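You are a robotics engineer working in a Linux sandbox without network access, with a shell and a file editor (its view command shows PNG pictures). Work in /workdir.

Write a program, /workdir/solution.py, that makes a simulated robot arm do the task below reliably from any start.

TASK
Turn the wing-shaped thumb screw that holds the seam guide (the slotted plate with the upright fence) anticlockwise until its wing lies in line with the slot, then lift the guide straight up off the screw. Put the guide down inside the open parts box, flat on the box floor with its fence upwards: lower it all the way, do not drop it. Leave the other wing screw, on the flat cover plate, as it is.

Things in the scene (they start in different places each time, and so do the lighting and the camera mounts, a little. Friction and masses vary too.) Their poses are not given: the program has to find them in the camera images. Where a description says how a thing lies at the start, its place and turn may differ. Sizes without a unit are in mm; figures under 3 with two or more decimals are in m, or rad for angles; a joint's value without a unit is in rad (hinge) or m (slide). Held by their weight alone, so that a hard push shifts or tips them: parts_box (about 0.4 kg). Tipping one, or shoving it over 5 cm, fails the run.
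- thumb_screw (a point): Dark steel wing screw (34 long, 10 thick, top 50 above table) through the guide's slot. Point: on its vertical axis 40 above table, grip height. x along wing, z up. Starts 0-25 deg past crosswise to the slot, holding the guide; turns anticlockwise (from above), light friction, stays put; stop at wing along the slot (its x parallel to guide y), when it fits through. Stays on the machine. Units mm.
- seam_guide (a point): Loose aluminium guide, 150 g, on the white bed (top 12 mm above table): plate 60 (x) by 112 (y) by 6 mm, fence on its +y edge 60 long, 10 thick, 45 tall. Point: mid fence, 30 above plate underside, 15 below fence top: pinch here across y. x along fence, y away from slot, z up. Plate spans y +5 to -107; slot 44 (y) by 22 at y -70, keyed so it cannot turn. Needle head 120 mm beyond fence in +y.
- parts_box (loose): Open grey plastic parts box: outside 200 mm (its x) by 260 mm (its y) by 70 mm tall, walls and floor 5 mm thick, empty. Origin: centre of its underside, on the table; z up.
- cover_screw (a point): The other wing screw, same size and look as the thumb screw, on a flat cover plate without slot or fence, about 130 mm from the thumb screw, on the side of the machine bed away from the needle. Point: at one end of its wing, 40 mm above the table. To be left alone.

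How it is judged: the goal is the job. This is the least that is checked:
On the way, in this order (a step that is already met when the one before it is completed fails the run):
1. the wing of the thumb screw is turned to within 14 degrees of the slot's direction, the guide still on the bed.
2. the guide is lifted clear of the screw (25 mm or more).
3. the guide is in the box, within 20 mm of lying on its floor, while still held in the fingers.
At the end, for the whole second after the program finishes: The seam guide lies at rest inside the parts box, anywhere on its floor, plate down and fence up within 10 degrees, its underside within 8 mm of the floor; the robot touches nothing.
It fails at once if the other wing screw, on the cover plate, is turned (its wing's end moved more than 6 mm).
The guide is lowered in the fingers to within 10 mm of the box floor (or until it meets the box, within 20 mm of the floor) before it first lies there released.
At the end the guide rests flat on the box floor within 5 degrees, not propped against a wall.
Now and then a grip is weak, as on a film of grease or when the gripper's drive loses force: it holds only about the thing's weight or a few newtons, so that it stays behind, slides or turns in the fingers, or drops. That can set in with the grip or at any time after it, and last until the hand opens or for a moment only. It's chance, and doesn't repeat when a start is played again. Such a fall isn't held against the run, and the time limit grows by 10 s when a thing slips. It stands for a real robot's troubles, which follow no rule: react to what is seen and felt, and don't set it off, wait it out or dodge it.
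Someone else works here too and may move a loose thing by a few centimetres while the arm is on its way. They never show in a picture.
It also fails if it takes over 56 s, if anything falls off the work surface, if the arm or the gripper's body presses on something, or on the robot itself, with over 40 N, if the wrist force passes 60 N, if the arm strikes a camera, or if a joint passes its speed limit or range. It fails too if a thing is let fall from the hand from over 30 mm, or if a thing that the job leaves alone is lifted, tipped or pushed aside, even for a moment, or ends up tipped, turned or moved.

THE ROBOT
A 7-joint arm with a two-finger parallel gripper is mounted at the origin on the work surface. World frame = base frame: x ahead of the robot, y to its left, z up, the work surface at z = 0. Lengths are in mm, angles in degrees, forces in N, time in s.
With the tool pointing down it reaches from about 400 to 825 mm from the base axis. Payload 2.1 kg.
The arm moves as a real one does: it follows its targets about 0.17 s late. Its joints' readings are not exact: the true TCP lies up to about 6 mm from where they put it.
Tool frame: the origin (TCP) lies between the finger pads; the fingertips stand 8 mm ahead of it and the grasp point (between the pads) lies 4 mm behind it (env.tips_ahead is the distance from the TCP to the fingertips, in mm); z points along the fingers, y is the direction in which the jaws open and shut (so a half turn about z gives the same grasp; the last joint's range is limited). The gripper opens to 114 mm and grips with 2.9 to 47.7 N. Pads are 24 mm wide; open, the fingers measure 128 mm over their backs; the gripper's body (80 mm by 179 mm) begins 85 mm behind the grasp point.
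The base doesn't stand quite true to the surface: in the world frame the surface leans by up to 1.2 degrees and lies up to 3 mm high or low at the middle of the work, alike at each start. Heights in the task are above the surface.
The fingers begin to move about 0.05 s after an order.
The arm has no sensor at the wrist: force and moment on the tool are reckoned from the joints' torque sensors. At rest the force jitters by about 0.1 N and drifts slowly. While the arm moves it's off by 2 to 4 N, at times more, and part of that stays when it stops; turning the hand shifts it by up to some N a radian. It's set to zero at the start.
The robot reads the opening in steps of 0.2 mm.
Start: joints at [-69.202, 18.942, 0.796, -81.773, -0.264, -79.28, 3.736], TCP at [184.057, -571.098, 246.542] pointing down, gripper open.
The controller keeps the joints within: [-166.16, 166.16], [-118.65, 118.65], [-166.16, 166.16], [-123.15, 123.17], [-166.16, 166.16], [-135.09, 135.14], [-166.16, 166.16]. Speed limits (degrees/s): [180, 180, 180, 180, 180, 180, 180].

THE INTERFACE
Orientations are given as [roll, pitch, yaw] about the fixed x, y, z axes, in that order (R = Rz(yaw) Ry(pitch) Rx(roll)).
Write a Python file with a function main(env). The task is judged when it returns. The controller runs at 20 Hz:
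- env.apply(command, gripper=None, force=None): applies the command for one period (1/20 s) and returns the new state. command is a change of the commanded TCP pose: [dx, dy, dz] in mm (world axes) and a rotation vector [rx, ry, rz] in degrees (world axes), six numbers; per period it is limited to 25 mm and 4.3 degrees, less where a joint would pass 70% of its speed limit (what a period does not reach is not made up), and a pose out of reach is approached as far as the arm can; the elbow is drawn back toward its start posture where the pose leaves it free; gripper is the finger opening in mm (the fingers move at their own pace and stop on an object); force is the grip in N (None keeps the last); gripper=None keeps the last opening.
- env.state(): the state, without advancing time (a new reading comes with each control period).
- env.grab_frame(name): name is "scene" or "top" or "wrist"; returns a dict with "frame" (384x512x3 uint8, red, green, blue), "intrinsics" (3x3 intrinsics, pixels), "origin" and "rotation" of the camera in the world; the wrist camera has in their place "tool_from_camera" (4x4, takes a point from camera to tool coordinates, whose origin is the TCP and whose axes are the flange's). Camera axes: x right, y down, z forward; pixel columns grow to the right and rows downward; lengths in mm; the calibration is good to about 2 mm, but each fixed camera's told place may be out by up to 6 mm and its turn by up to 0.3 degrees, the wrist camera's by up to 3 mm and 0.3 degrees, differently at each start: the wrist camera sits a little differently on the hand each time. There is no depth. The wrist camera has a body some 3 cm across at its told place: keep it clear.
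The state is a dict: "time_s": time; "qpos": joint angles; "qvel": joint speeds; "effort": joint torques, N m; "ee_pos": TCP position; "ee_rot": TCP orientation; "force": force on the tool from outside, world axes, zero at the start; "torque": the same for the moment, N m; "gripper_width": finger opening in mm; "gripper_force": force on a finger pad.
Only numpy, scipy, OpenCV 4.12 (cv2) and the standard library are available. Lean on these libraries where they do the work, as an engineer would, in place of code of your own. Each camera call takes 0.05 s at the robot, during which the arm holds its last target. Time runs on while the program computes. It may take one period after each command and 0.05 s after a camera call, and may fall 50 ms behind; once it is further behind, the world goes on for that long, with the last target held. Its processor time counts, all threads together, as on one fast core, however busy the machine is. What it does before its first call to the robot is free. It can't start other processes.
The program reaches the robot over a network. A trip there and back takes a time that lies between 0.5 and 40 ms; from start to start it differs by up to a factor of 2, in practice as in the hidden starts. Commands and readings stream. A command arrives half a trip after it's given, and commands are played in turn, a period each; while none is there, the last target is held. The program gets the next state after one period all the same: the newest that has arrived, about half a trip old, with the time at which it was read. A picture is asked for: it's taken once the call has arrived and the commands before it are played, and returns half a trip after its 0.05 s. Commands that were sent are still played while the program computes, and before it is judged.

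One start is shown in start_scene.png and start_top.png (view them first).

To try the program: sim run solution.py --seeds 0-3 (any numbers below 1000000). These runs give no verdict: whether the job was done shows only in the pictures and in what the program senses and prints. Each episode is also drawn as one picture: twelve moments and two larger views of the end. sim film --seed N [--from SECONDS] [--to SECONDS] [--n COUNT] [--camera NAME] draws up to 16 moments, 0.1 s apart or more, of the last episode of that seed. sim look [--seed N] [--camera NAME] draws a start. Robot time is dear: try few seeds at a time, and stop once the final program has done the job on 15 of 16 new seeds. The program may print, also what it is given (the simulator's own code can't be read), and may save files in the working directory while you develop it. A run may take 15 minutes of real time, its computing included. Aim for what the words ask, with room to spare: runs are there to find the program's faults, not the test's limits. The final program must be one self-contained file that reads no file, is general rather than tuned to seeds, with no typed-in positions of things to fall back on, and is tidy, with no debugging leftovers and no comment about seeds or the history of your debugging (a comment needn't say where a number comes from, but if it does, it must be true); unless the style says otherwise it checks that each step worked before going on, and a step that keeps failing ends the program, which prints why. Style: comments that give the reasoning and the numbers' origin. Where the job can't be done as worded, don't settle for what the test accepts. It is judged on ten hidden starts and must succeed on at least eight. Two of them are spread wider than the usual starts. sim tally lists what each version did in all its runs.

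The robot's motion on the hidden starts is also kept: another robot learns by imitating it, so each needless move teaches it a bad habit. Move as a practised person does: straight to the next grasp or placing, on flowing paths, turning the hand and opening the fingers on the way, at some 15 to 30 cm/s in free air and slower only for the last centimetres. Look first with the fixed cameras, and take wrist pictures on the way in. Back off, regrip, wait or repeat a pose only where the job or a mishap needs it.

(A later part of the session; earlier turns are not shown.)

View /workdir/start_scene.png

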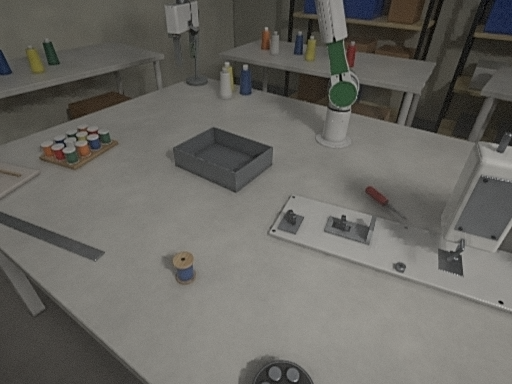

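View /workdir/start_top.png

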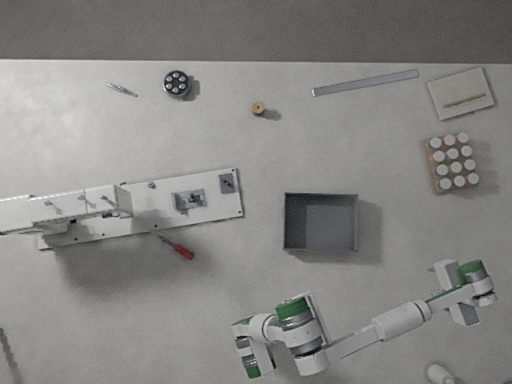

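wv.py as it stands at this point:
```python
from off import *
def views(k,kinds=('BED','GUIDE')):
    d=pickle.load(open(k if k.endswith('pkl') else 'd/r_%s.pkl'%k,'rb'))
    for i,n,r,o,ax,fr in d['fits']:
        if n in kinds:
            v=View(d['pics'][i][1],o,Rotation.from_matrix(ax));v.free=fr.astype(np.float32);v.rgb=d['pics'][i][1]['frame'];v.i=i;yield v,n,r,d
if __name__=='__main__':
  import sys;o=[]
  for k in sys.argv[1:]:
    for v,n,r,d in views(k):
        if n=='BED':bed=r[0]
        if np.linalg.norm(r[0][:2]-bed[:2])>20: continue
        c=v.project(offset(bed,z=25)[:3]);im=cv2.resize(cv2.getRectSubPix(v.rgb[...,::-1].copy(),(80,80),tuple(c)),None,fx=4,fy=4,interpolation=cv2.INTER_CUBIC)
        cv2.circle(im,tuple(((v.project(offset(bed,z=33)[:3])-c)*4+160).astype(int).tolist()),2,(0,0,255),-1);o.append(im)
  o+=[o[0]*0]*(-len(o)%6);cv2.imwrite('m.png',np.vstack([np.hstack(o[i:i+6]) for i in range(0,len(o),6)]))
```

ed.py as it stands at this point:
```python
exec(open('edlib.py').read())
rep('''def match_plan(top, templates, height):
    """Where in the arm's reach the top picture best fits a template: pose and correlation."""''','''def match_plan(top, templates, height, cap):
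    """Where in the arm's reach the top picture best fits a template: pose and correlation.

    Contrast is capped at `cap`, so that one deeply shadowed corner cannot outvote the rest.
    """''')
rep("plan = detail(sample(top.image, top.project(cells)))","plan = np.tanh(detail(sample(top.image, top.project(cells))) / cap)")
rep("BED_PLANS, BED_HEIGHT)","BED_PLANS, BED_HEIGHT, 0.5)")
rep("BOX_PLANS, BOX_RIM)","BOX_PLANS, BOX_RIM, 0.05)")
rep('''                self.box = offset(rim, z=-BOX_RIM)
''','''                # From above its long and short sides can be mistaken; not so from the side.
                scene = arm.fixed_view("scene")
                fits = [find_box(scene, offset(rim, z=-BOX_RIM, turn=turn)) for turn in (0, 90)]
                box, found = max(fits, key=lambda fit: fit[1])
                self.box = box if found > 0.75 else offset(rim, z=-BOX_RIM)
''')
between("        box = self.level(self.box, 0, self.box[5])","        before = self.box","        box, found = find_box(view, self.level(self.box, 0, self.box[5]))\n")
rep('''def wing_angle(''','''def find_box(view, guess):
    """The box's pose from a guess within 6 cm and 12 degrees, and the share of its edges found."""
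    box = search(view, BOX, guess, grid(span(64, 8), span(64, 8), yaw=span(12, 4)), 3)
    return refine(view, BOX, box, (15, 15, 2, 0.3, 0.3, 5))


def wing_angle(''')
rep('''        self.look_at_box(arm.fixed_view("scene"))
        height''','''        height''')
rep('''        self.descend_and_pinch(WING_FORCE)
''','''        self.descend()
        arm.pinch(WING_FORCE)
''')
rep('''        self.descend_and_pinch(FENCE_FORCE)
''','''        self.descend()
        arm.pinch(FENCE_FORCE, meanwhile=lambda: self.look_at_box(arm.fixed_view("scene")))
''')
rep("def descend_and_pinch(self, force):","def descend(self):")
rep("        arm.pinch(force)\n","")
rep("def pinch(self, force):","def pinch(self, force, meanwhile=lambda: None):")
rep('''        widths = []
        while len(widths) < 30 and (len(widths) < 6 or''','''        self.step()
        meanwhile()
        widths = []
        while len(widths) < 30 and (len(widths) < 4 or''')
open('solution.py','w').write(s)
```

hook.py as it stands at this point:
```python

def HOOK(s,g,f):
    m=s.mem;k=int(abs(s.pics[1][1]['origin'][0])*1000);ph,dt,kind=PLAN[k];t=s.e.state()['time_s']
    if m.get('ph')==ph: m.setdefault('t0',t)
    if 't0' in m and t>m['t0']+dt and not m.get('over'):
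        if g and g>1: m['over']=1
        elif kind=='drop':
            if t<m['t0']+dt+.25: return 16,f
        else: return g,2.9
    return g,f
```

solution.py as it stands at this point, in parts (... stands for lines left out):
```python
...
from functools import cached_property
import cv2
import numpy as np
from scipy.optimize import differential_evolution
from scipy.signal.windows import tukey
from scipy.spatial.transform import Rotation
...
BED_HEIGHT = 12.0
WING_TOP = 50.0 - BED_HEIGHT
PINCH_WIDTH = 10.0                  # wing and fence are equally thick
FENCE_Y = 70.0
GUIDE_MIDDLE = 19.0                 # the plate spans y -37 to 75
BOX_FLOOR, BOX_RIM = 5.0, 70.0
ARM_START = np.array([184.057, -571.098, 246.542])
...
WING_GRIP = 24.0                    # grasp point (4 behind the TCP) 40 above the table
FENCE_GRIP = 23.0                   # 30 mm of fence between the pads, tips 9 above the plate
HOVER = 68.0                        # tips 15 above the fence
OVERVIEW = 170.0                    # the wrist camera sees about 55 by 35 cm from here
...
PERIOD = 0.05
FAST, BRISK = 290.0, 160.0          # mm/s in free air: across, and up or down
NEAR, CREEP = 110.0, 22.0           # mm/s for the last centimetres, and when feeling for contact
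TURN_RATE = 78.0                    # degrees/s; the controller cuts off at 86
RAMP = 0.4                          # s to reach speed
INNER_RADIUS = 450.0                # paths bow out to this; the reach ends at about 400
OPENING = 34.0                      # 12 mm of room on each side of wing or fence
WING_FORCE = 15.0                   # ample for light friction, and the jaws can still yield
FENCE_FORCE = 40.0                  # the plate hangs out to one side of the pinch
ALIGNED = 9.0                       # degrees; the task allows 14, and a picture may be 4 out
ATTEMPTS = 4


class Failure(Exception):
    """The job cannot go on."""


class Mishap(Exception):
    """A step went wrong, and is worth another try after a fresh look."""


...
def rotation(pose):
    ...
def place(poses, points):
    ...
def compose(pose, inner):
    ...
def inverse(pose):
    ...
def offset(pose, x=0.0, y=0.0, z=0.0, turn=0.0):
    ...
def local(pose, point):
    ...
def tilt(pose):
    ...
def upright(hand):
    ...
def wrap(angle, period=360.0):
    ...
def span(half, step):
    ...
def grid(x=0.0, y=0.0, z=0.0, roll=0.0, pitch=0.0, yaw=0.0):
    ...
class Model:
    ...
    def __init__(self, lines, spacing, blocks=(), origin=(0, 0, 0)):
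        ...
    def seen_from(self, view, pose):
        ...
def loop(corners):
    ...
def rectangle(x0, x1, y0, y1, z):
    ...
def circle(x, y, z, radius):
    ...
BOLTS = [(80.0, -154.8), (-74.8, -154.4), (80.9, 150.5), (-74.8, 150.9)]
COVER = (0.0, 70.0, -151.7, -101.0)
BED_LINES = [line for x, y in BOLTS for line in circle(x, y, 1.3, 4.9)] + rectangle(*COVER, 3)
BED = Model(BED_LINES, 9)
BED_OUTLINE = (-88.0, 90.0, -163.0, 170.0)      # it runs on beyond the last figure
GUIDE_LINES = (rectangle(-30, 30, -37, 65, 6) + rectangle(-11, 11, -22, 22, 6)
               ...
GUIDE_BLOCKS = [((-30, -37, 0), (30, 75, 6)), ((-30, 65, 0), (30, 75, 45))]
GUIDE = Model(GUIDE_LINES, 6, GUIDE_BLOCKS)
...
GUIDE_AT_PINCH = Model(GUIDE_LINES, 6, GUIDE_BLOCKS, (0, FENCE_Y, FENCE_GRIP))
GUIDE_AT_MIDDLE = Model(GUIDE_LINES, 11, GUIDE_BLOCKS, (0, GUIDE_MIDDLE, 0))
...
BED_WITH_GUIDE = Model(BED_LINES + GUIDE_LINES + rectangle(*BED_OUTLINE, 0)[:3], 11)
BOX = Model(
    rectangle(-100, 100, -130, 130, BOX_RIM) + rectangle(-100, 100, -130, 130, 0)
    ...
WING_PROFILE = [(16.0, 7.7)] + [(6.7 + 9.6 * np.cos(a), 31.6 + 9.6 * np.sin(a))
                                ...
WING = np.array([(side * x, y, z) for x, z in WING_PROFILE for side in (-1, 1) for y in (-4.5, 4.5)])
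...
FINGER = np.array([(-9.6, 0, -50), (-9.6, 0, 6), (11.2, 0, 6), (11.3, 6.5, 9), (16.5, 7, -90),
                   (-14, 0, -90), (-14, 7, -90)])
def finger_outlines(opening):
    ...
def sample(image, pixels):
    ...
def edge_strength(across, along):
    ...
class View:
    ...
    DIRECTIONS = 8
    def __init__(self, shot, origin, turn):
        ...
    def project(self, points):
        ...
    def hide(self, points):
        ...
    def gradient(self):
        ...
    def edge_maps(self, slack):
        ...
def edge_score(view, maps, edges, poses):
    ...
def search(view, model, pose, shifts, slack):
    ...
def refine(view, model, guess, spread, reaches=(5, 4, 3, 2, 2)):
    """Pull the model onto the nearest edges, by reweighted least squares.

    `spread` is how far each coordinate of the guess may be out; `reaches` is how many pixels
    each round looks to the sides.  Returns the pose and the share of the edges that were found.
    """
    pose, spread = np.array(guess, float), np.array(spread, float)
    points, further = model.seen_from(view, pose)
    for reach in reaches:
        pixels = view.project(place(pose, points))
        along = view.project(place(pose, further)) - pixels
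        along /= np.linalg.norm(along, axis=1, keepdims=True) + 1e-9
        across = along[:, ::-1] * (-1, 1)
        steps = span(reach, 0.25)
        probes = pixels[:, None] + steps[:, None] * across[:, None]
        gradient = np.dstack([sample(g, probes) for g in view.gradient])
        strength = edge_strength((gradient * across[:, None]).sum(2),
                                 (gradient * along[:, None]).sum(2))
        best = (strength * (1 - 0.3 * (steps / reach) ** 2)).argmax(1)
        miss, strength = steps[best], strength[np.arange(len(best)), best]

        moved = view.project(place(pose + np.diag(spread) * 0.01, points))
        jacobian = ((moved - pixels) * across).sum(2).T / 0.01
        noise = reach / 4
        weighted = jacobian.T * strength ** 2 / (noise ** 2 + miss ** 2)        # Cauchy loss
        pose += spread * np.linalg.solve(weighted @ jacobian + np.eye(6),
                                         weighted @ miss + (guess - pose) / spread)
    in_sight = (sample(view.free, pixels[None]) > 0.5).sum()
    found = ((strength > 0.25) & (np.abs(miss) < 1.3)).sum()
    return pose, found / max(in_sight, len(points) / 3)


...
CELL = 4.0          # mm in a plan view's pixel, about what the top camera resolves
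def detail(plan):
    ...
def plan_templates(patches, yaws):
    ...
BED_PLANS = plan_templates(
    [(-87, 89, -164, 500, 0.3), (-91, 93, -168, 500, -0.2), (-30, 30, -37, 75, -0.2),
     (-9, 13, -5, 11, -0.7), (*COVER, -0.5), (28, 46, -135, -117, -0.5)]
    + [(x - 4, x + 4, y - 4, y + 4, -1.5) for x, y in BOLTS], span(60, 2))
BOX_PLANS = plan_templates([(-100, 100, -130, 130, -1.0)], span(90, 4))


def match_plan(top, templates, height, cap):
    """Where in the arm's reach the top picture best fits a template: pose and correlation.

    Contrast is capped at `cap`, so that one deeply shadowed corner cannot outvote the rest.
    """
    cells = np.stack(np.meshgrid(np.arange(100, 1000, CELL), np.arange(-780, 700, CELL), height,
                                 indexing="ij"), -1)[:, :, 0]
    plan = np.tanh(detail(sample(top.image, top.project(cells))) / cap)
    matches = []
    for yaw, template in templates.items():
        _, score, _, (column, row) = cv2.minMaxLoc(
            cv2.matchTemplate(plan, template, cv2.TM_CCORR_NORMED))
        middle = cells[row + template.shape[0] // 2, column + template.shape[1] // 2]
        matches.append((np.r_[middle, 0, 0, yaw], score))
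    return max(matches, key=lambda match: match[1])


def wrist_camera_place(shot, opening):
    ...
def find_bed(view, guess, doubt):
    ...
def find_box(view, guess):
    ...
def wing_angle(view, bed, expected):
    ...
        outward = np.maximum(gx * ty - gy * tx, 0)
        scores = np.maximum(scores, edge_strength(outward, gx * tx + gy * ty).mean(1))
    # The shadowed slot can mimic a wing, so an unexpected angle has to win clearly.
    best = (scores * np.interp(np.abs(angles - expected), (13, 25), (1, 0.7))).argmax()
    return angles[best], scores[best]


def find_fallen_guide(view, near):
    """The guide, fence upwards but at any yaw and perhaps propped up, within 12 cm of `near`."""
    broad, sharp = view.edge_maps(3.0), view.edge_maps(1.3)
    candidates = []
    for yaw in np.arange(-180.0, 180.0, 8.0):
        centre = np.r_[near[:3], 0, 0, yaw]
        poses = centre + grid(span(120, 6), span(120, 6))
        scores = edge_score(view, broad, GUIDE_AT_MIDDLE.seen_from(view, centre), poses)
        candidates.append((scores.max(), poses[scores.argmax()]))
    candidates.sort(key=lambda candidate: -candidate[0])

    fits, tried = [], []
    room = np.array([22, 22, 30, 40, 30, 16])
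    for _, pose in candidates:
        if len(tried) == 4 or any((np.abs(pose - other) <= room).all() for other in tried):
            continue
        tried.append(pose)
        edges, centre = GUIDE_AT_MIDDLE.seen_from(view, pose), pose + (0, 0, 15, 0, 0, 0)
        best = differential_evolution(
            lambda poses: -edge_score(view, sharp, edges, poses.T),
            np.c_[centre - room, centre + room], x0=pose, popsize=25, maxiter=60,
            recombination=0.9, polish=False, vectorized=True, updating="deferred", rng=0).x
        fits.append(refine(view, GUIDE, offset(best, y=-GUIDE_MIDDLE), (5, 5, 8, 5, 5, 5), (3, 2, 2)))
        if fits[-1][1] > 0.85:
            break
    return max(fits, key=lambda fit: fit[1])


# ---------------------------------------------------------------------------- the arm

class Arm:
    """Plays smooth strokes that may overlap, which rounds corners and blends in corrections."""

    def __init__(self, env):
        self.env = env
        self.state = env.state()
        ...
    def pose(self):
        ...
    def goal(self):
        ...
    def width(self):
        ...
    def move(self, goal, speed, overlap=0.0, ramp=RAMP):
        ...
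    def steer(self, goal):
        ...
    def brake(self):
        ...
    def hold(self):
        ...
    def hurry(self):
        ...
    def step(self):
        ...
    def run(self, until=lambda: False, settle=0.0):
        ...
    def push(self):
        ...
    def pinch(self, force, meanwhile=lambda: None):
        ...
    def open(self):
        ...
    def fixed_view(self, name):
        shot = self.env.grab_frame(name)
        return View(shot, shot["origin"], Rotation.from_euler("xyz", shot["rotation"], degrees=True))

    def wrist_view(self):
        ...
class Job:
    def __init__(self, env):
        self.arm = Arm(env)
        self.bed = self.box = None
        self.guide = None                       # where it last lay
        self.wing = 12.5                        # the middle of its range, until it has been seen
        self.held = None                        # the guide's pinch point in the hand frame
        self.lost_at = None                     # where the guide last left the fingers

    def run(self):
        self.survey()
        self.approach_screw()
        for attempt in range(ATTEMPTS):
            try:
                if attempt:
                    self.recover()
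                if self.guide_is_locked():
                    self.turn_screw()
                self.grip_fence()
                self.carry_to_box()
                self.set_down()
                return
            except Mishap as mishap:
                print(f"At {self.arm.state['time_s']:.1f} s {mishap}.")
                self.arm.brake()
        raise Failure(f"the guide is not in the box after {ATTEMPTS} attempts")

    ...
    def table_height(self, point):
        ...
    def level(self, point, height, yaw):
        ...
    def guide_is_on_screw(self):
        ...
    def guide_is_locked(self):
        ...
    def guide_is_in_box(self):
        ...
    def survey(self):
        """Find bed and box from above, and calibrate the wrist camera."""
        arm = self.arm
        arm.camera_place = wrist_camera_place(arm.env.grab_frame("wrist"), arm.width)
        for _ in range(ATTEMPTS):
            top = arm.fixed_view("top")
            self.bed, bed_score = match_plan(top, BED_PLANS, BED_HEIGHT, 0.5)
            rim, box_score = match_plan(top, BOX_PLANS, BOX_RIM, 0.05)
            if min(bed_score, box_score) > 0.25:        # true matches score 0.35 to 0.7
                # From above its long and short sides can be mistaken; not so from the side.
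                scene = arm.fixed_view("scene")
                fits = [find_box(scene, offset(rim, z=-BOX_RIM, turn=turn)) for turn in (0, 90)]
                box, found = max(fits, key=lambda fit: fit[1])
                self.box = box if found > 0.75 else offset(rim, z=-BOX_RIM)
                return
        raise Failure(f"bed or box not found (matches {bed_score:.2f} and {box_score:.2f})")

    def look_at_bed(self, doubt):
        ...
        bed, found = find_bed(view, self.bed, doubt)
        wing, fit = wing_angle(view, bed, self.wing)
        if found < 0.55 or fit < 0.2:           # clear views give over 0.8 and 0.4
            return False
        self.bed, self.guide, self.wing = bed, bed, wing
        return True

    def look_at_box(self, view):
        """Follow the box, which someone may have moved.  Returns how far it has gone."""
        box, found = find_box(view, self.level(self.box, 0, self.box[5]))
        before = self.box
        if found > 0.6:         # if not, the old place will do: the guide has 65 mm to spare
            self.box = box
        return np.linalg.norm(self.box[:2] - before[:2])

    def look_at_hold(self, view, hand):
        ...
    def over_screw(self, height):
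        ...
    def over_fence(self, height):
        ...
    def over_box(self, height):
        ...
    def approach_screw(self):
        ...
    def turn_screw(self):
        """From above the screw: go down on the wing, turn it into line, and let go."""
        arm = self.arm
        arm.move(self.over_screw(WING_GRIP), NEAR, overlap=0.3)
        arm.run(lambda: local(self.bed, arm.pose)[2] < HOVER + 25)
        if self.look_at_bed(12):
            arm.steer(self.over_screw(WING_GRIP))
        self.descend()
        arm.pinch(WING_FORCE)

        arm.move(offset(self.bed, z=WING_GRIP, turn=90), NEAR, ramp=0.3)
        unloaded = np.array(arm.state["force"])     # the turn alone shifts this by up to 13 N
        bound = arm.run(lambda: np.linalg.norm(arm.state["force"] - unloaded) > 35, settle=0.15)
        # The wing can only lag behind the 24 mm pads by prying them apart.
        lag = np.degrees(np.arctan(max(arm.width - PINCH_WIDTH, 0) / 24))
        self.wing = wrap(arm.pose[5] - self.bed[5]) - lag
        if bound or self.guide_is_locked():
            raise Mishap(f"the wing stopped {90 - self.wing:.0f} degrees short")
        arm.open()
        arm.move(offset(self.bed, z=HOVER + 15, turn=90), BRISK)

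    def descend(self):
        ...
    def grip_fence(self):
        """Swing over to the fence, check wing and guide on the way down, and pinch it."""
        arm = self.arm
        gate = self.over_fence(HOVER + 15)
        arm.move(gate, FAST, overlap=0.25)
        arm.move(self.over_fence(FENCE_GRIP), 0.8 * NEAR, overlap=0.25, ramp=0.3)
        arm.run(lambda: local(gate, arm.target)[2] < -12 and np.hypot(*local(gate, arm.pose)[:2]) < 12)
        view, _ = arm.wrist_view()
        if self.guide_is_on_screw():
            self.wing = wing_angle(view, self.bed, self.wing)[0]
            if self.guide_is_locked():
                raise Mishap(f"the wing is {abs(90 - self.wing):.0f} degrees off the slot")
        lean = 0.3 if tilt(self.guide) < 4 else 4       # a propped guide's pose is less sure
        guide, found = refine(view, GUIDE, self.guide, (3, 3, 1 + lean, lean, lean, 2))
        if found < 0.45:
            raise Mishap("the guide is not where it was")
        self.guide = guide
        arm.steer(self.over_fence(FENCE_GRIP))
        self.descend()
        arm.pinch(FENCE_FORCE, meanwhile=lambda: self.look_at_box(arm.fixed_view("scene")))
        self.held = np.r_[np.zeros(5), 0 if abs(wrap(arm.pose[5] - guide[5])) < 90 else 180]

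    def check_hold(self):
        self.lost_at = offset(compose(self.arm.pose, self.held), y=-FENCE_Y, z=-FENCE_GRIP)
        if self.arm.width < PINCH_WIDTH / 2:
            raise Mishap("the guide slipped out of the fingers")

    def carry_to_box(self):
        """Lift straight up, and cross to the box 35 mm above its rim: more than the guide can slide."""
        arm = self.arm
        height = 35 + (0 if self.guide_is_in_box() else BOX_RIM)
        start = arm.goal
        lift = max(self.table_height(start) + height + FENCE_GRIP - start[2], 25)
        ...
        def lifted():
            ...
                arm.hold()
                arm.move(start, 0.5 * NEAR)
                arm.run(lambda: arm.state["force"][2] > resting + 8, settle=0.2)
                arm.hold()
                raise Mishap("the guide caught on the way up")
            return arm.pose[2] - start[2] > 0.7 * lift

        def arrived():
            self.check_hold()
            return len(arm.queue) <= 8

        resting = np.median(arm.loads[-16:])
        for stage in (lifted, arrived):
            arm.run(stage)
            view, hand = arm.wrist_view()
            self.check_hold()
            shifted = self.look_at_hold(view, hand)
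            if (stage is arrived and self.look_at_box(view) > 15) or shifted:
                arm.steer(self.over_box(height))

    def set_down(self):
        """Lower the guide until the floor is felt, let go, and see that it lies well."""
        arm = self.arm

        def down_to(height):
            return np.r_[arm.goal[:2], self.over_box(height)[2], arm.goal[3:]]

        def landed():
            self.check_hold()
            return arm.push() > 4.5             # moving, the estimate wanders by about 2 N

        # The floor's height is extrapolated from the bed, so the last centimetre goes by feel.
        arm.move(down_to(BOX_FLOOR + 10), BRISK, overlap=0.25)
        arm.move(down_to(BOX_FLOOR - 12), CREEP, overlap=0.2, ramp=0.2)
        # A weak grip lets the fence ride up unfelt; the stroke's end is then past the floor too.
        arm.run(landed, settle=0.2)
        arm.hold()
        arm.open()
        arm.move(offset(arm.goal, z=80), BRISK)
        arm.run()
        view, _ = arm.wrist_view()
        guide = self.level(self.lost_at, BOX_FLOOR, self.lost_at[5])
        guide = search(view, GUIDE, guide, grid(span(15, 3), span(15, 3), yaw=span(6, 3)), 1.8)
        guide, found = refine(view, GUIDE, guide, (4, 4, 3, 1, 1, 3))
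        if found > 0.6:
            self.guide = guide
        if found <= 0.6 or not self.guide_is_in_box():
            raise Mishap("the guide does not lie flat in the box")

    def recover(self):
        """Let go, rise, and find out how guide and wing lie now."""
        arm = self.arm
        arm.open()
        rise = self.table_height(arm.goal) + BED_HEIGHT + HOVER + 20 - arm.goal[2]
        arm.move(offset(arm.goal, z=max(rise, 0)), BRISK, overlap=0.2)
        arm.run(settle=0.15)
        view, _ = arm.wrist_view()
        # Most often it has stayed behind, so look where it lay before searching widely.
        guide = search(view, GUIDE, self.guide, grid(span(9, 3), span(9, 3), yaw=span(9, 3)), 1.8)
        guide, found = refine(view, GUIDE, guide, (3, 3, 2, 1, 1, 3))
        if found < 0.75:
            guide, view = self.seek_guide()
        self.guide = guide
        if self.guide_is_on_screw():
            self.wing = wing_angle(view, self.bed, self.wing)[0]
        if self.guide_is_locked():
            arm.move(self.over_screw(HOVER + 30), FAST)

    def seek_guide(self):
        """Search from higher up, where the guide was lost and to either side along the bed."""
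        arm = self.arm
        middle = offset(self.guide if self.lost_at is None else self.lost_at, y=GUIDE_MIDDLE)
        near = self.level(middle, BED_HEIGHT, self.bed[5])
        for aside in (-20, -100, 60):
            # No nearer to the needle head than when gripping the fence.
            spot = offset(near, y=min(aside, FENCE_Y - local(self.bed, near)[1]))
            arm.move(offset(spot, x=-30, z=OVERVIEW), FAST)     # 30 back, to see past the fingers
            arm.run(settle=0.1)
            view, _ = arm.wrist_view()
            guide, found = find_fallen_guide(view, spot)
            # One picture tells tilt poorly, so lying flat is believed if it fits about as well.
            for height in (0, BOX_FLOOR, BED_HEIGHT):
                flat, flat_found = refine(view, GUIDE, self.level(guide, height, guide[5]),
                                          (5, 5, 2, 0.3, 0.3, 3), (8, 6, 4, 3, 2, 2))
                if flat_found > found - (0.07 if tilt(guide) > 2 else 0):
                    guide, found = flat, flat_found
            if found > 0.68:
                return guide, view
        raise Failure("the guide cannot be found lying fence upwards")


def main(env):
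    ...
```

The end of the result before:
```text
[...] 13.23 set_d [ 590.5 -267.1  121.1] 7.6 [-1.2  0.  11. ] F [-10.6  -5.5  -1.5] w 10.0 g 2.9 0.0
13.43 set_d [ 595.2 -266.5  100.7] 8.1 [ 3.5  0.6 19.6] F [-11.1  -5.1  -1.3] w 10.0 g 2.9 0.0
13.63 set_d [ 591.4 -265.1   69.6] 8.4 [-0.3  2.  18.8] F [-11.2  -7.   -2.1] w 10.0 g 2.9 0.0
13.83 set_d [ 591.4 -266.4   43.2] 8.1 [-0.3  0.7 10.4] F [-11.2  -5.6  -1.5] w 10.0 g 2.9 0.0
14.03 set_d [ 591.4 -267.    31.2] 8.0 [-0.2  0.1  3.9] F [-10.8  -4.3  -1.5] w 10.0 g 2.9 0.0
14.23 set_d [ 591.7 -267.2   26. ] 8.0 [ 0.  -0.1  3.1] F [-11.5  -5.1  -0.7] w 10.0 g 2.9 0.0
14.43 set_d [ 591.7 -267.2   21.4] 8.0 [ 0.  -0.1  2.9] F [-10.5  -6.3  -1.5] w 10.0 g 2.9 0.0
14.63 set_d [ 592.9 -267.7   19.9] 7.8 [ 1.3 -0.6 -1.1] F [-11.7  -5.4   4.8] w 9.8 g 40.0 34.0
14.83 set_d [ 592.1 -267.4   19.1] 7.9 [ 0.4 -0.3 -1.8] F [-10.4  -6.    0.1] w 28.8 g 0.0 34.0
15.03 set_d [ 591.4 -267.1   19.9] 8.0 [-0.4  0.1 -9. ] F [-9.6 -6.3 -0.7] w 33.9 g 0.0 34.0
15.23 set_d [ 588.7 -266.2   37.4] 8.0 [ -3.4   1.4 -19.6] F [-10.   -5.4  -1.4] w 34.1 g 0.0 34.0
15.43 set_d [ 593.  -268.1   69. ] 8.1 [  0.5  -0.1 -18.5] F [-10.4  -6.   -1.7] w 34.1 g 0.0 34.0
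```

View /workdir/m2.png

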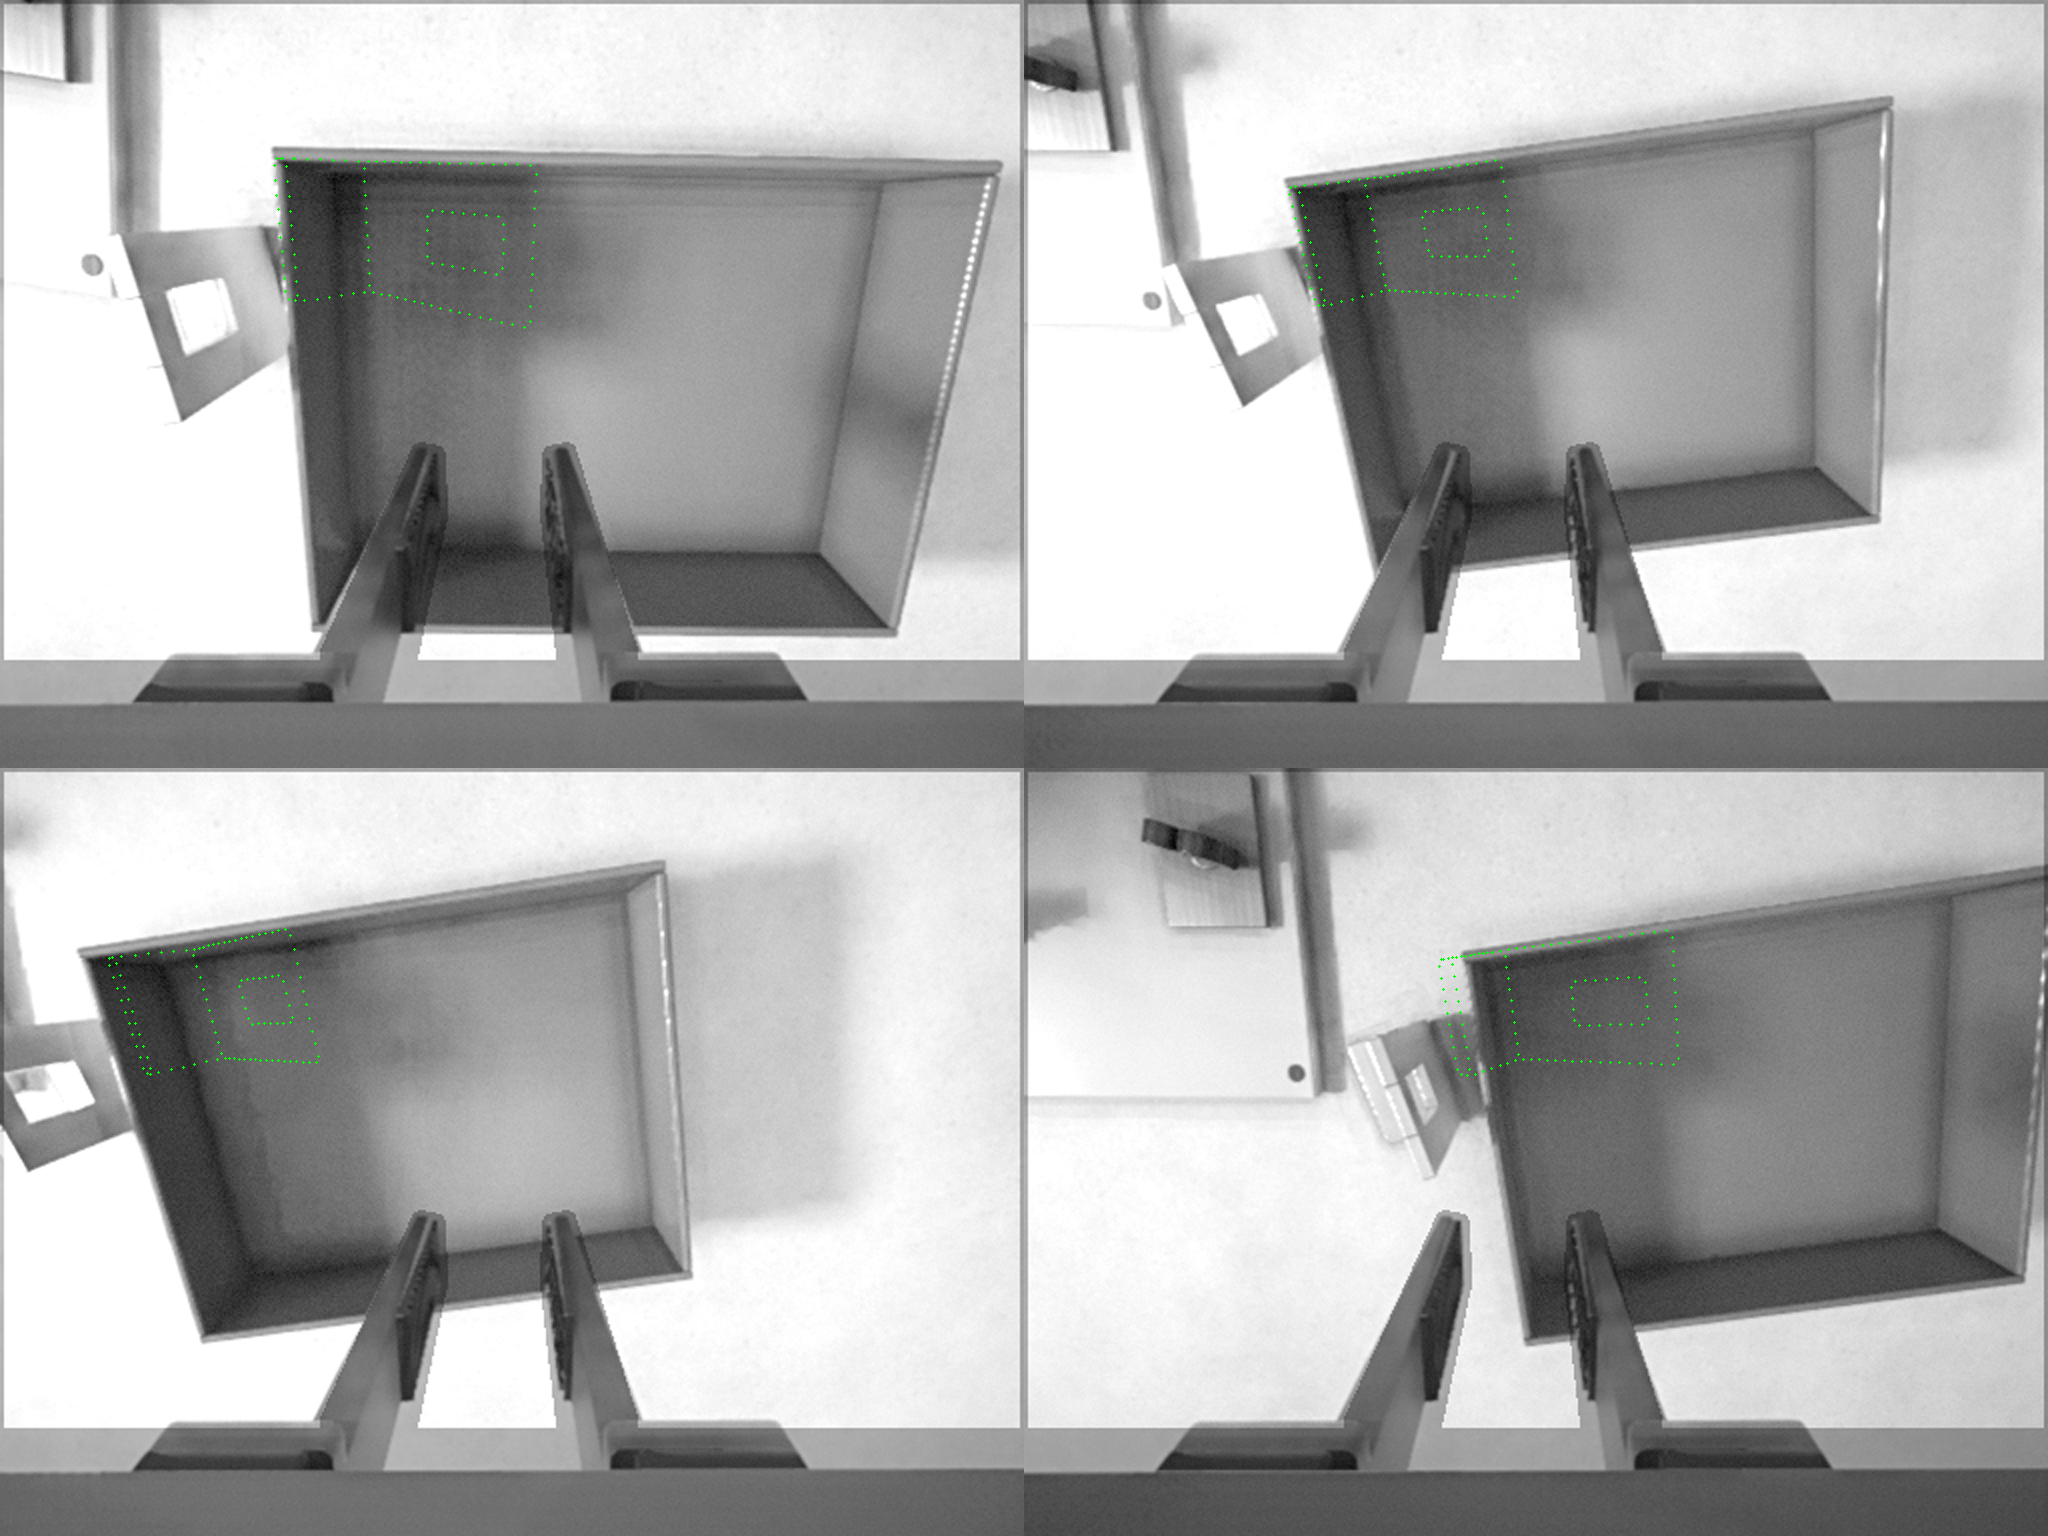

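```bash
cd /workdir; cat > ed.py <<'E'
exec(open('edlib.py').read())
between('def match_plan','    cells = np.stack(np.meshgrid(np.arange(100','''def match_plan(top, templates, height):
    """Where in the arm's reach the top picture best fits a template: pose and correlation."""
''')
rep("plan = np.tanh(detail(sample(top.image, top.project(cells))) / cap)","plan = detail(sample(top.image, top.project(cells)))")
rep("BED_PLANS, BED_HEIGHT, 0.5)","BED_PLANS, BED_HEIGHT)")
rep("BOX_PLANS, BOX_RIM, 0.05)","BOX_PLANS, BOX_RIM)")
rep('''    in_sight = (sample(view.free, pixels[None]) > 0.5).sum()
    found = ((strength > 0.25) & (np.abs(miss) < 1.3)).sum()
    return pose, found / max(in_sight, len(points) / 3)''','''    in_sight = sample(view.free, pixels[None])[0] > 0.5
    found = in_sight & (strength > 0.25) & (np.abs(miss) < 1.3)
    return pose, found.sum() / max(in_sight.sum(), len(points) / 3)''')
between('def find_fallen_guide','# ---------------------------------------------------------------------------- the arm','''def find_fallen_guide(view, near):
    """The guide, fence upwards but at any yaw, within 12 cm of `near`, and the share found."""
    broad, sharp = view.edge_maps(3.0), view.edge_maps(1.3)
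    room = np.array([22, 22, 25, 20, 28, 16])       # what a coarse match leaves open
    fits = []
    # Lying flat, or with one end propped some 50 mm up, on a screw or on the box.
    for roll, rise in ((0, 0), (-30, 25), (30, 25)):
        candidates = []
        for yaw in np.arange(-180.0, 180.0, 8.0):
            centre = np.r_[near[:2], near[2] + rise, roll, 0, yaw]
            poses = centre + grid(span(120, 6), span(120, 6))
            scores = edge_score(view, broad, GUIDE_AT_MIDDLE.seen_from(view, centre), poses)
            candidates.append((scores.max(), poses[scores.argmax()]))
        tried = []
        for _, pose in sorted(candidates, key=lambda candidate: -candidate[0]):
            if len(tried) == 3 or any((np.abs(pose - other) <= room).all() for other in tried):
                continue
            tried.append(pose)
            edges = GUIDE_AT_MIDDLE.seen_from(view, pose)
            best = differential_evolution(
                lambda poses: -edge_score(view, sharp, edges, poses.T),
                np.c_[pose - room, pose + room], x0=pose, popsize=25, maxiter=60,
                recombination=0.9, polish=False, vectorized=True, updating="deferred", rng=0).x
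            best = offset(best, y=-GUIDE_MIDDLE)
            fits.append(refine(view, GUIDE, best, (5, 5, 8, 5, 5, 5), (3, 2, 2)))
            if fits[-1][1] > 0.85:
                return fits[-1]
    return max(fits, key=lambda fit: fit[1])


''')
rep("ATTEMPTS = 4\n","ATTEMPTS = 4\n\n# The share of its edges that identifies the guide: it shows 0.8 or more, look-alikes under 0.7.\nRECOGNISED = 0.75\n")
rep("if found > 0.68:","if found > RECOGNISED:")
between('    def set_down(self)','''        arm.open()
        arm.move(offset(arm.goal, z=80)''','''    def lower(self):
        """Go down until the guide is felt to land; True if that is at the box floor's height."""
        arm = self.arm
        floor = np.r_[arm.goal[:2], self.over_box(BOX_FLOOR)[2], arm.goal[3:]]

        def landed():
            self.check_hold()
            # The estimate wanders by 2 N when creeping, and by more at speed.
            return arm.push() > (4.5 if arm.pose[2] - floor[2] < 12 else 9)

        # The floor's height, extrapolated from the bed, may be 7 mm out: the rest goes by feel.
        arm.move(floor + (0, 0, 9, 0, 0, 0), BRISK, overlap=0.25)
        arm.move(floor - (0, 0, 22, 0, 0, 0), CREEP, overlap=0.2, ramp=0.2)
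        if not arm.run(landed, settle=0.2):
            raise Failure("the box floor was not felt")
        arm.hold()
        return arm.pose[2] - floor[2] < 35      # the fence can slide 30 mm; the rim is at 65

    def set_down(self):
        """Lower the guide to the floor, let go, and see that it lies well."""
        arm = self.arm
        if not self.lower():
            arm.move(arm.goal + (0, 0, 40, 0, 0, 0), BRISK)
            arm.run()
            self.look_at_box(arm.fixed_view("scene"))
            arm.move(self.over_box(BOX_RIM + 35), FAST)
            if not self.lower():
                raise Failure("the guide keeps meeting something above the box floor")
''')
between('''        arm.run(settle=0.15)
        view, _ = arm.wrist_view()
        # Most''','''        if self.guide_is_on_screw():
            self.wing = wing_angle(view, self.bed, self.wing)[0]
        if self.guide_is_locked():
            arm.move''','''        near = self.guide if self.last_held_at is None else self.last_held_at
        found = 0
        if np.linalg.norm(near[:3] - self.guide[:3]) < 60:      # it may well have stayed behind
            arm.run(settle=0.1)
            view, _ = arm.wrist_view()
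            shifts = grid(span(9, 3), span(9, 3), yaw=span(9, 3))
            guide, found = refine(view, GUIDE, search(view, GUIDE, self.guide, shifts, 1.8),
                                  (3, 3, 2, 1, 1, 3))
        if found < RECOGNISED:
            guide, view = self.seek_guide(near)
        self.guide, self.last_held_at = guide, None
''')
rep("def seek_guide(self):","def seek_guide(self, lost):")
rep('''        middle = offset(self.guide if self.lost_at is None else self.lost_at, y=GUIDE_MIDDLE)
        near = self.level(middle, BED_HEIGHT, self.bed[5])
        for aside in (-20, -100, 60):''','''        near = self.level(offset(lost, y=GUIDE_MIDDLE), BED_HEIGHT, self.bed[5])
        for aside in (0, 90, -90):''')
rep("self.lost_at = None                     # where the guide last left the fingers","self.last_held_at = None                # the guide's pose when last felt in the fingers")
s=s.replace('self.lost_at','self.last_held_at')
open('solution.py','w').write(s)
E
python3 ed.py; cat > chk.py <<'E'
from wv import *
for f in sorted(glob.glob('d/r_*')):
    d=pickle.load(open(f,'rb'));V={n:Arm(Fake(p,a)).fixed_view('') for n,p,a,b in d['pics'][::-1] if n!='wrist'}
    rim,s=match_plan(V['top'],BOX_PLANS,70);fits=[find_box(V['scene'],offset(rim,z=-70,turn=t)) for t in (0,90)]
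    L=d['log'];F=np.array([l[0]['force'][2] for l in L]);P=np.array([0]*16+[F[i-1:i+1].mean()-np.median(F[i-15:i-3]) for i in range(16,len(F))])
    sd=[i for i,l in enumerate(L) if l[3]=='set_down' and l[2]==0][:-5];ca=[i for i,l in enumerate(L) if l[3]=='carry_to_box']
    print(f[4:10],'%.2f'%s,[(round(b[5]),round(float(k),2)) for b,k in fits],sd and 'free push %.1f'%P[sd].max(),ca and 'lift %.1f'%P[ca].min())
E
python3 chk.py
sed -i "s|        else: return g,2.9|        elif kind=='slide':\n            m['n']=m.get('n',0)+1\n            if m['n']<=2: return 11,2.9\n        else: return g,2.9|" hook.py
(cat solution.py tail.py hook.py; echo "PLAN={284984:('carry_to_box',.6,'drop'),267683:('carry_to_box',1.5,'slide'),279164:('carry_to_box',1.3,'drop'),292201:('carry_to_box',2.45,'drop')}") > dev.py; sim run dev.py --seeds 0-3 | grep -v -e BED -e BOX
```

```text
264324 0.68 [(-6, 0.94), (87, 0.63)] free push 1.1 lift -4.2
267683 0.57 [(-4, 0.96), (88, 0.6)] free push 1.8 lift -5.1
268771 0.70 [(-1, 0.97), (90, 0.59)] [] lift -3.8
274746 0.57 [(4, 0.92), (94, 0.61)] free push 1.3 lift -5.7
277550 0.55 [(-1, 0.96), (91, 0.59)] free push 2.4 lift -4.8
278094 0.51 [(82, 0.58), (169, 0.93)] free push 0.9 lift -5.7
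279164 0.62 [(-2, 0.95), (90, 0.55)] free push 1.5 lift -5.1
284984 0.64 [(8, 0.99), (99, 0.58)] free push 1.4 lift -4.6
287204 0.51 [(82, 0.59), (171, 0.98)] free push 1.6 lift -5.3
289629 0.61 [(10, 1.0), (101, 0.61)] free push 1.6 lift -3.8
292201 0.67 [(-1, 0.98), (89, 0.6)] free push 1.0 lift -4.3
298812 0.50 [(-85, 0.55), (4, 0.91)] free push 1.4 lift -5.3
299595 0.59 [(-7, 0.98), (86, 0.64)] free push 2.6 lift -3.4
302033 0.57 [(-10, 0.93), (83, 0.56)] free push 1.4 lift -3.9
304587 0.68 [(2, 0.97), (93, 0.6)] free push 2.4 lift -4.5
304737 0.65 [(-11, 0.95), (83, 0.63)] free push 1.2 lift -3.5
seed 0: ran (21.15 s, 0.39 s of it while the program computed)
  peaks (forces smoothed over 0.04 s; joint_speed as a share of its limit): {'wrist_N': 9.94, 'joint_speed': 0.42}
  printed:
    approach_screw 0.37
       wing 16 0.71
    turn_screw 3.63
       wing 18 0.62
    grip_fence 6.85
       wing 92 0.59
       GUIDE [654.  185.5  12.1   0.7   1.1 -11.3] 0.9
    carry_to_box 10.03
    At 11.1 s the guide slipped out of the fingers.
    recover 11.09
       GUIDE [652.5 185.9  14.7   2.4  -0.4  -5.4] 0.92
       GUIDE [651.4 186.3   7.7   0.6   0.8  -5.4] 0.92
       GUIDE [651.7 186.   10.1   0.7   0.8  -5.3] 0.93
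       GUIDE [652.  185.7  12.7   0.8   0.7  -5.1] 0.96
       wing 96 0.45
    grip_fence 12.37
       wing 90 0.59
       GUIDE [652.  185.4  12.6   1.    1.   -5. ] 0.9
    carry_to_box 14.25
    set_down 17.02
       GUIDE [ 601.4 -335.4   -1.5    1.     0.7    8.1] 1.0
    DONE
    key 284984
seed 1: ran (20.82 s, 0.49 s of it while the program computed)
  peaks (forces smoothed over 0.04 s; joint_speed as a share of its limit): {'wrist_N': 13.33, 'joint_speed': 0.46}
  printed:
    approach_screw 0.38
       wing 10 0.63
    turn_screw 3.18
       wing 12 0.61
    grip_fence 6.55
       wing 90 0.69
       GUIDE [472.1 120.3  15.5   0.6   0.4   9.6] 0.9
    carry_to_box 9.72
    At 11.5 s the guide slipped out of the fingers.
    recover 11.49
       GUIDE [405.1 -65.9  11.7   1.3   1.1 -10.6] 0.98
       GUIDE [403.1 -65.2   5.9   0.6   0.9 -10.9] 0.95
       GUIDE [404.1 -65.7   9.2   0.6   0.8 -10.8] 0.96
       GUIDE [405.3 -65.7  12.5   0.7   0.7 -10.8] 0.95
    grip_fence 12.8
       GUIDE [405.6 -65.9  12.    1.3   1.  -10.3] 0.97
    carry_to_box 14.63
    set_down 16.71
       GUIDE [ 449.4 -397.9    0.4    1.     1.2   -4.6] 0.97
    DONE
    key 267683
seed 2: ran (21.52 s, 0.76 s of it while the program computed)
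  peaks (forces smoothed over 0.04 s; joint_speed as a share of its limit): {'wrist_N': 11.01, 'joint_speed': 0.47}; upsets: ['parts_box was moved 19 mm at 11.8 s']
  printed:
    approach_screw 0.36
       wing 0 0.59
    turn_screw 3.02
       wing 4 0.75
    grip_fence 6.58
       wing 88 0.67
       GUIDE [549.1  49.3  10.8   0.3   0.9 -10.2] 0.92
    carry_to_box 9.77
    At 11.5 s the guide slipped out of the fingers.
    recover 11.53
       GUIDE [542.7 -35.1  27.5   5.9 -24.4 151.9] 0.68
       GUIDE [535.7 -50.6  22.8   0.4  10.8 168.3] 0.63
       GUIDE [554.8 -44.7  29.6   2.  -28.1 169.8] 0.67
       GUIDE [536.8 -60.7  43.3 -24.8   0.8 -19.3] 0.97
       GUIDE [535.2 -56.7  -4.2   0.1   0.8 -18.8] 0.51
       GUIDE [534.1 -58.5   2.3   0.1   0.8 -19.7] 0.49
       GUIDE [531.5 -59.4  11.3   0.1   0.9 -22.6] 0.41
    grip_fence 13.22
       GUIDE [536.5 -60.8  45.2 -24.6   1.2 -19.4] 0.88
    carry_to_box 15.34
    set_down 17.11
       GUIDE [ 541.6 -265.2    0.4    0.1    0.7   -2.5] 1.0
    DONE
    key 279164
seed 3: ran (20.1 s, 0.52 s of it while the program computed)
  peaks (forces smoothed over 0.04 s; joint_speed as a share of its limit): {'wrist_N': 14.81, 'joint_speed': 0.48}; upsets: ['parts_box was moved 25 mm at 1.0 s']
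  printed:
    approach_screw 0.37
       wing 6 0.62
    turn_screw 2.92
       wing 4 0.77
    grip_fence 6.34
       wing 88 0.62
       GUIDE [549.9  24.1  10.    0.6   0.8   1.1] 0.89
    carry_to_box 9.53
    set_down 12.06
    At 12.5 s the guide slipped out of the fingers.
    recover 12.46
       GUIDE [ 421.5 -394.9   -0.1    0.8    1.6  -37.1] 0.98
       GUIDE [ 421.4 -394.9   -1.6    0.1    1.1  -37.1] 0.98
       GUIDE [ 421.4 -395.    -0.3    0.2    1.1  -37.1] 0.98
       GUIDE [ 421.6 -395.2    1.5    0.4    1.   -37.1] 0.98
    grip_fence 14.0
       GUIDE [ 422.  -395.     0.1    0.8    1.4  -37.2] 0.99
    carry_to_box 16.02
    set_down 16.83
       GUIDE [ 410.1 -415.1   -1.6    0.6    0.4   -2.4] 0.97
    DONE
    key 292201
seed 0 drawn, picture: /workdir/pics/film_35_0.png
seed 1 drawn, picture: /workdir/pics/film_35_1.png
seed 2 drawn, picture: /workdir/pics/film_35_2.png
seed 3 drawn, picture: /workdir/pics/film_35_3.png
4 run
```

```bash
cd /workdir; python3 -c "
from wv import *
o=[]
for v,n,r,d in views('279164',['BOX']): print(d['pics'][v.i][0],d['pics'][v.i][2]['time_s'],r);o.append(draw(v,[(BOX,r[0],(0,255,0))]))
cv2.imwrite('m2.png',np.hstack(o[-2:]))"
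```

View /workdir/m2.png

```text
scene 0.2333 (array([ 532.32, -275.96,   -6.22,    0.86,   -0.17,   -1.54]), np.float64(0.9473684210526315))
scene 0.2333 (array([ 566.16, -245.65,   -2.03,   -0.63,   -0.24,   89.62]), np.float64(0.5614035087719298))
scene 9.45 (array([ 528.1 , -278.51,   -9.29,    1.11,    0.21,   -1.62]), np.float64(0.9649122807017544))
scene 15.0333 (array([ 545.44, -286.59,   -9.42,    1.15,    0.18,   -1.69]), np.float64(0.9473684210526315))
wrist 17.05 (array([ 543.73, -246.28,   -4.86,    0.57,    0.61,   -2.45]), np.float64(0.6229508196721312))
```

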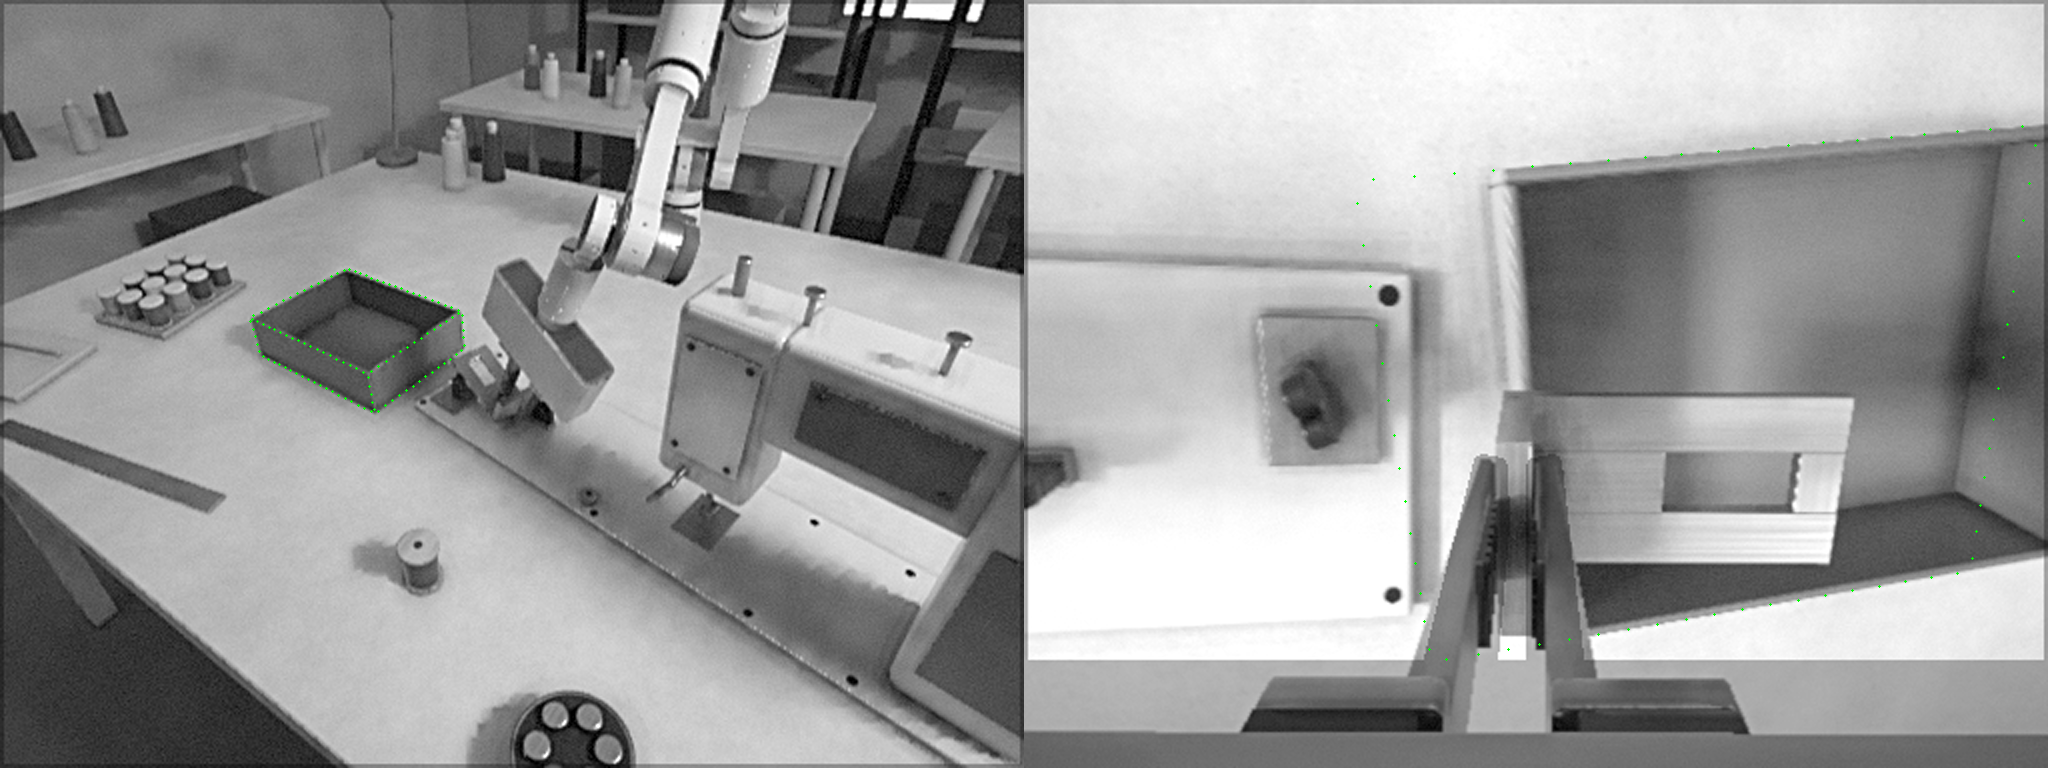

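```bash
cd /workdir; cat > ed.py <<'E'
exec(open('edlib.py').read())
between('''        def arrived():''','    def lower(self)','''        def within(periods):
            self.check_hold()
            return len(arm.queue) <= periods

        # See how the guide hangs once it is up, and again before it goes down.
        resting = np.median(arm.loads[-16:])
        for stage in (lifted, lambda: within(11)):
            arm.run(stage)
            view, hand = arm.wrist_view()
            self.check_hold()
            if self.look_at_hold(view, hand):
                arm.steer(self.over_box(height))
        arm.run(lambda: within(5))
        if self.look_at_box() > 12:             # less is within the scene camera's error
            arm.steer(self.over_box(height))

''')
rep("def look_at_box(self, view):","def look_at_box(self):")
rep("find_box(view, self.level(",'find_box(self.arm.fixed_view("scene"), self.level(')
rep('meanwhile=lambda: self.look_at_box(arm.fixed_view("scene")))','meanwhile=self.look_at_box)')
rep('self.look_at_box(arm.fixed_view("scene"))','self.look_at_box()')
rep("if found > 0.6:         # if not,","if found > RECOGNISED:  # if not,")
rep("box if found > 0.75 else","box if found > RECOGNISED else")
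rep("# The share of its edges that identifies the guide: it shows 0.8 or more, look-alikes under 0.7.","# The share of edges that identifies guide or box: they show 0.8 or more, look-alikes under 0.7.")
rep('''        shot = self.env.grab_frame(name)
''','''        shot = self.env.grab_frame(name)
        self.hurry()
''')
open('solution.py','w').write(s)
E
python3 ed.py
(cat solution.py tail.py; cat <<'E'
_of=Job.over_fence
def of(s,h):
    return compose(_of(s,h),np.array([0,0,16,0,0,0.] if s.bed[0]>600 else [0,0,8,0,16,0.]))
Job.over_fence=of
_lh=Job.look_at_hold
def lh(s,*a):
    r=_lh(s,*a);print('held',s.held);return r
Job.look_at_hold=lh
E
) > dev.py; sim run dev.py --seeds 0,2 | grep -v BED
```

```text
seed 0: ran (17.01 s, 0.19 s of it while the program computed)
  peaks (forces smoothed over 0.04 s; joint_speed as a share of its limit): {'wrist_N': 9.66, 'joint_speed': 0.42}
  printed:
       BOX [ 602.2 -313.8   -2.8    0.9    0.2    8.4] 0.99
       BOX [ 629.9 -279.1   -0.2   -0.4   -0.5   98.9] 0.57
    approach_screw 0.38
       wing 16 0.71
    turn_screw 3.64
       wing 18 0.64
    grip_fence 6.86
       wing 90 0.60
       GUIDE [654.  185.8  12.1   0.7   1.  -11.5] 0.88
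       BOX [ 598.8 -317.1   -6.6    1.3    0.5    8.1] 0.97
    carry_to_box 10.03
    At 11.0 s the guide has shifted in the fingers.
    held [  0.   0. -18.   0.   0.   0.]
    held [  0.   0. -18.   0.   0.   0.]
       BOX [ 598.8 -316.6   -5.7    1.3    0.6    8. ] 0.97
    set_down 12.83
       GUIDE [ 602.2 -335.    -2.     0.7    0.7    8.1] 0.98
    DONE
    key 284984
seed 2: ran (16.16 s, 0.23 s of it while the program computed)
  peaks (forces smoothed over 0.04 s; joint_speed as a share of its limit): {'wrist_N': 7.01, 'joint_speed': 0.47}; upsets: ['parts_box was moved 19 mm at 11.8 s']
  printed:
       BOX [ 532.3 -276.    -6.2    0.9   -0.2   -1.5] 0.95
       BOX [ 566.2 -245.6   -2.    -0.6   -0.2   89.6] 0.56
    approach_screw 0.35
       wing 0 0.61
    turn_screw 3.06
       wing 4 0.76
    grip_fence 6.62
       wing 86 0.78
       GUIDE [548.9  49.1  11.3   0.3   0.8 -10. ] 0.9
       BOX [ 528.4 -278.5   -9.6    1.1    0.3   -1.5] 0.9
    carry_to_box 9.81
    At 10.9 s the guide has shifted in the fingers.
    held [  4.   0.  -6.   0. -12.   0.]
    held [  4.   0.  -6.   0. -12.   0.]
       BOX [ 546.4 -285.5   -8.3    1.2    0.4   -1.7] 0.94
    set_down 12.05
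       GUIDE [ 545.4 -304.3    1.3    0.4    0.5   -1.5] 0.98
    DONE
    key 279164
seed 0 drawn, picture: /workdir/pics/film_37_0.png
seed 2 drawn, picture: /workdir/pics/film_37_2.png
2 run
```

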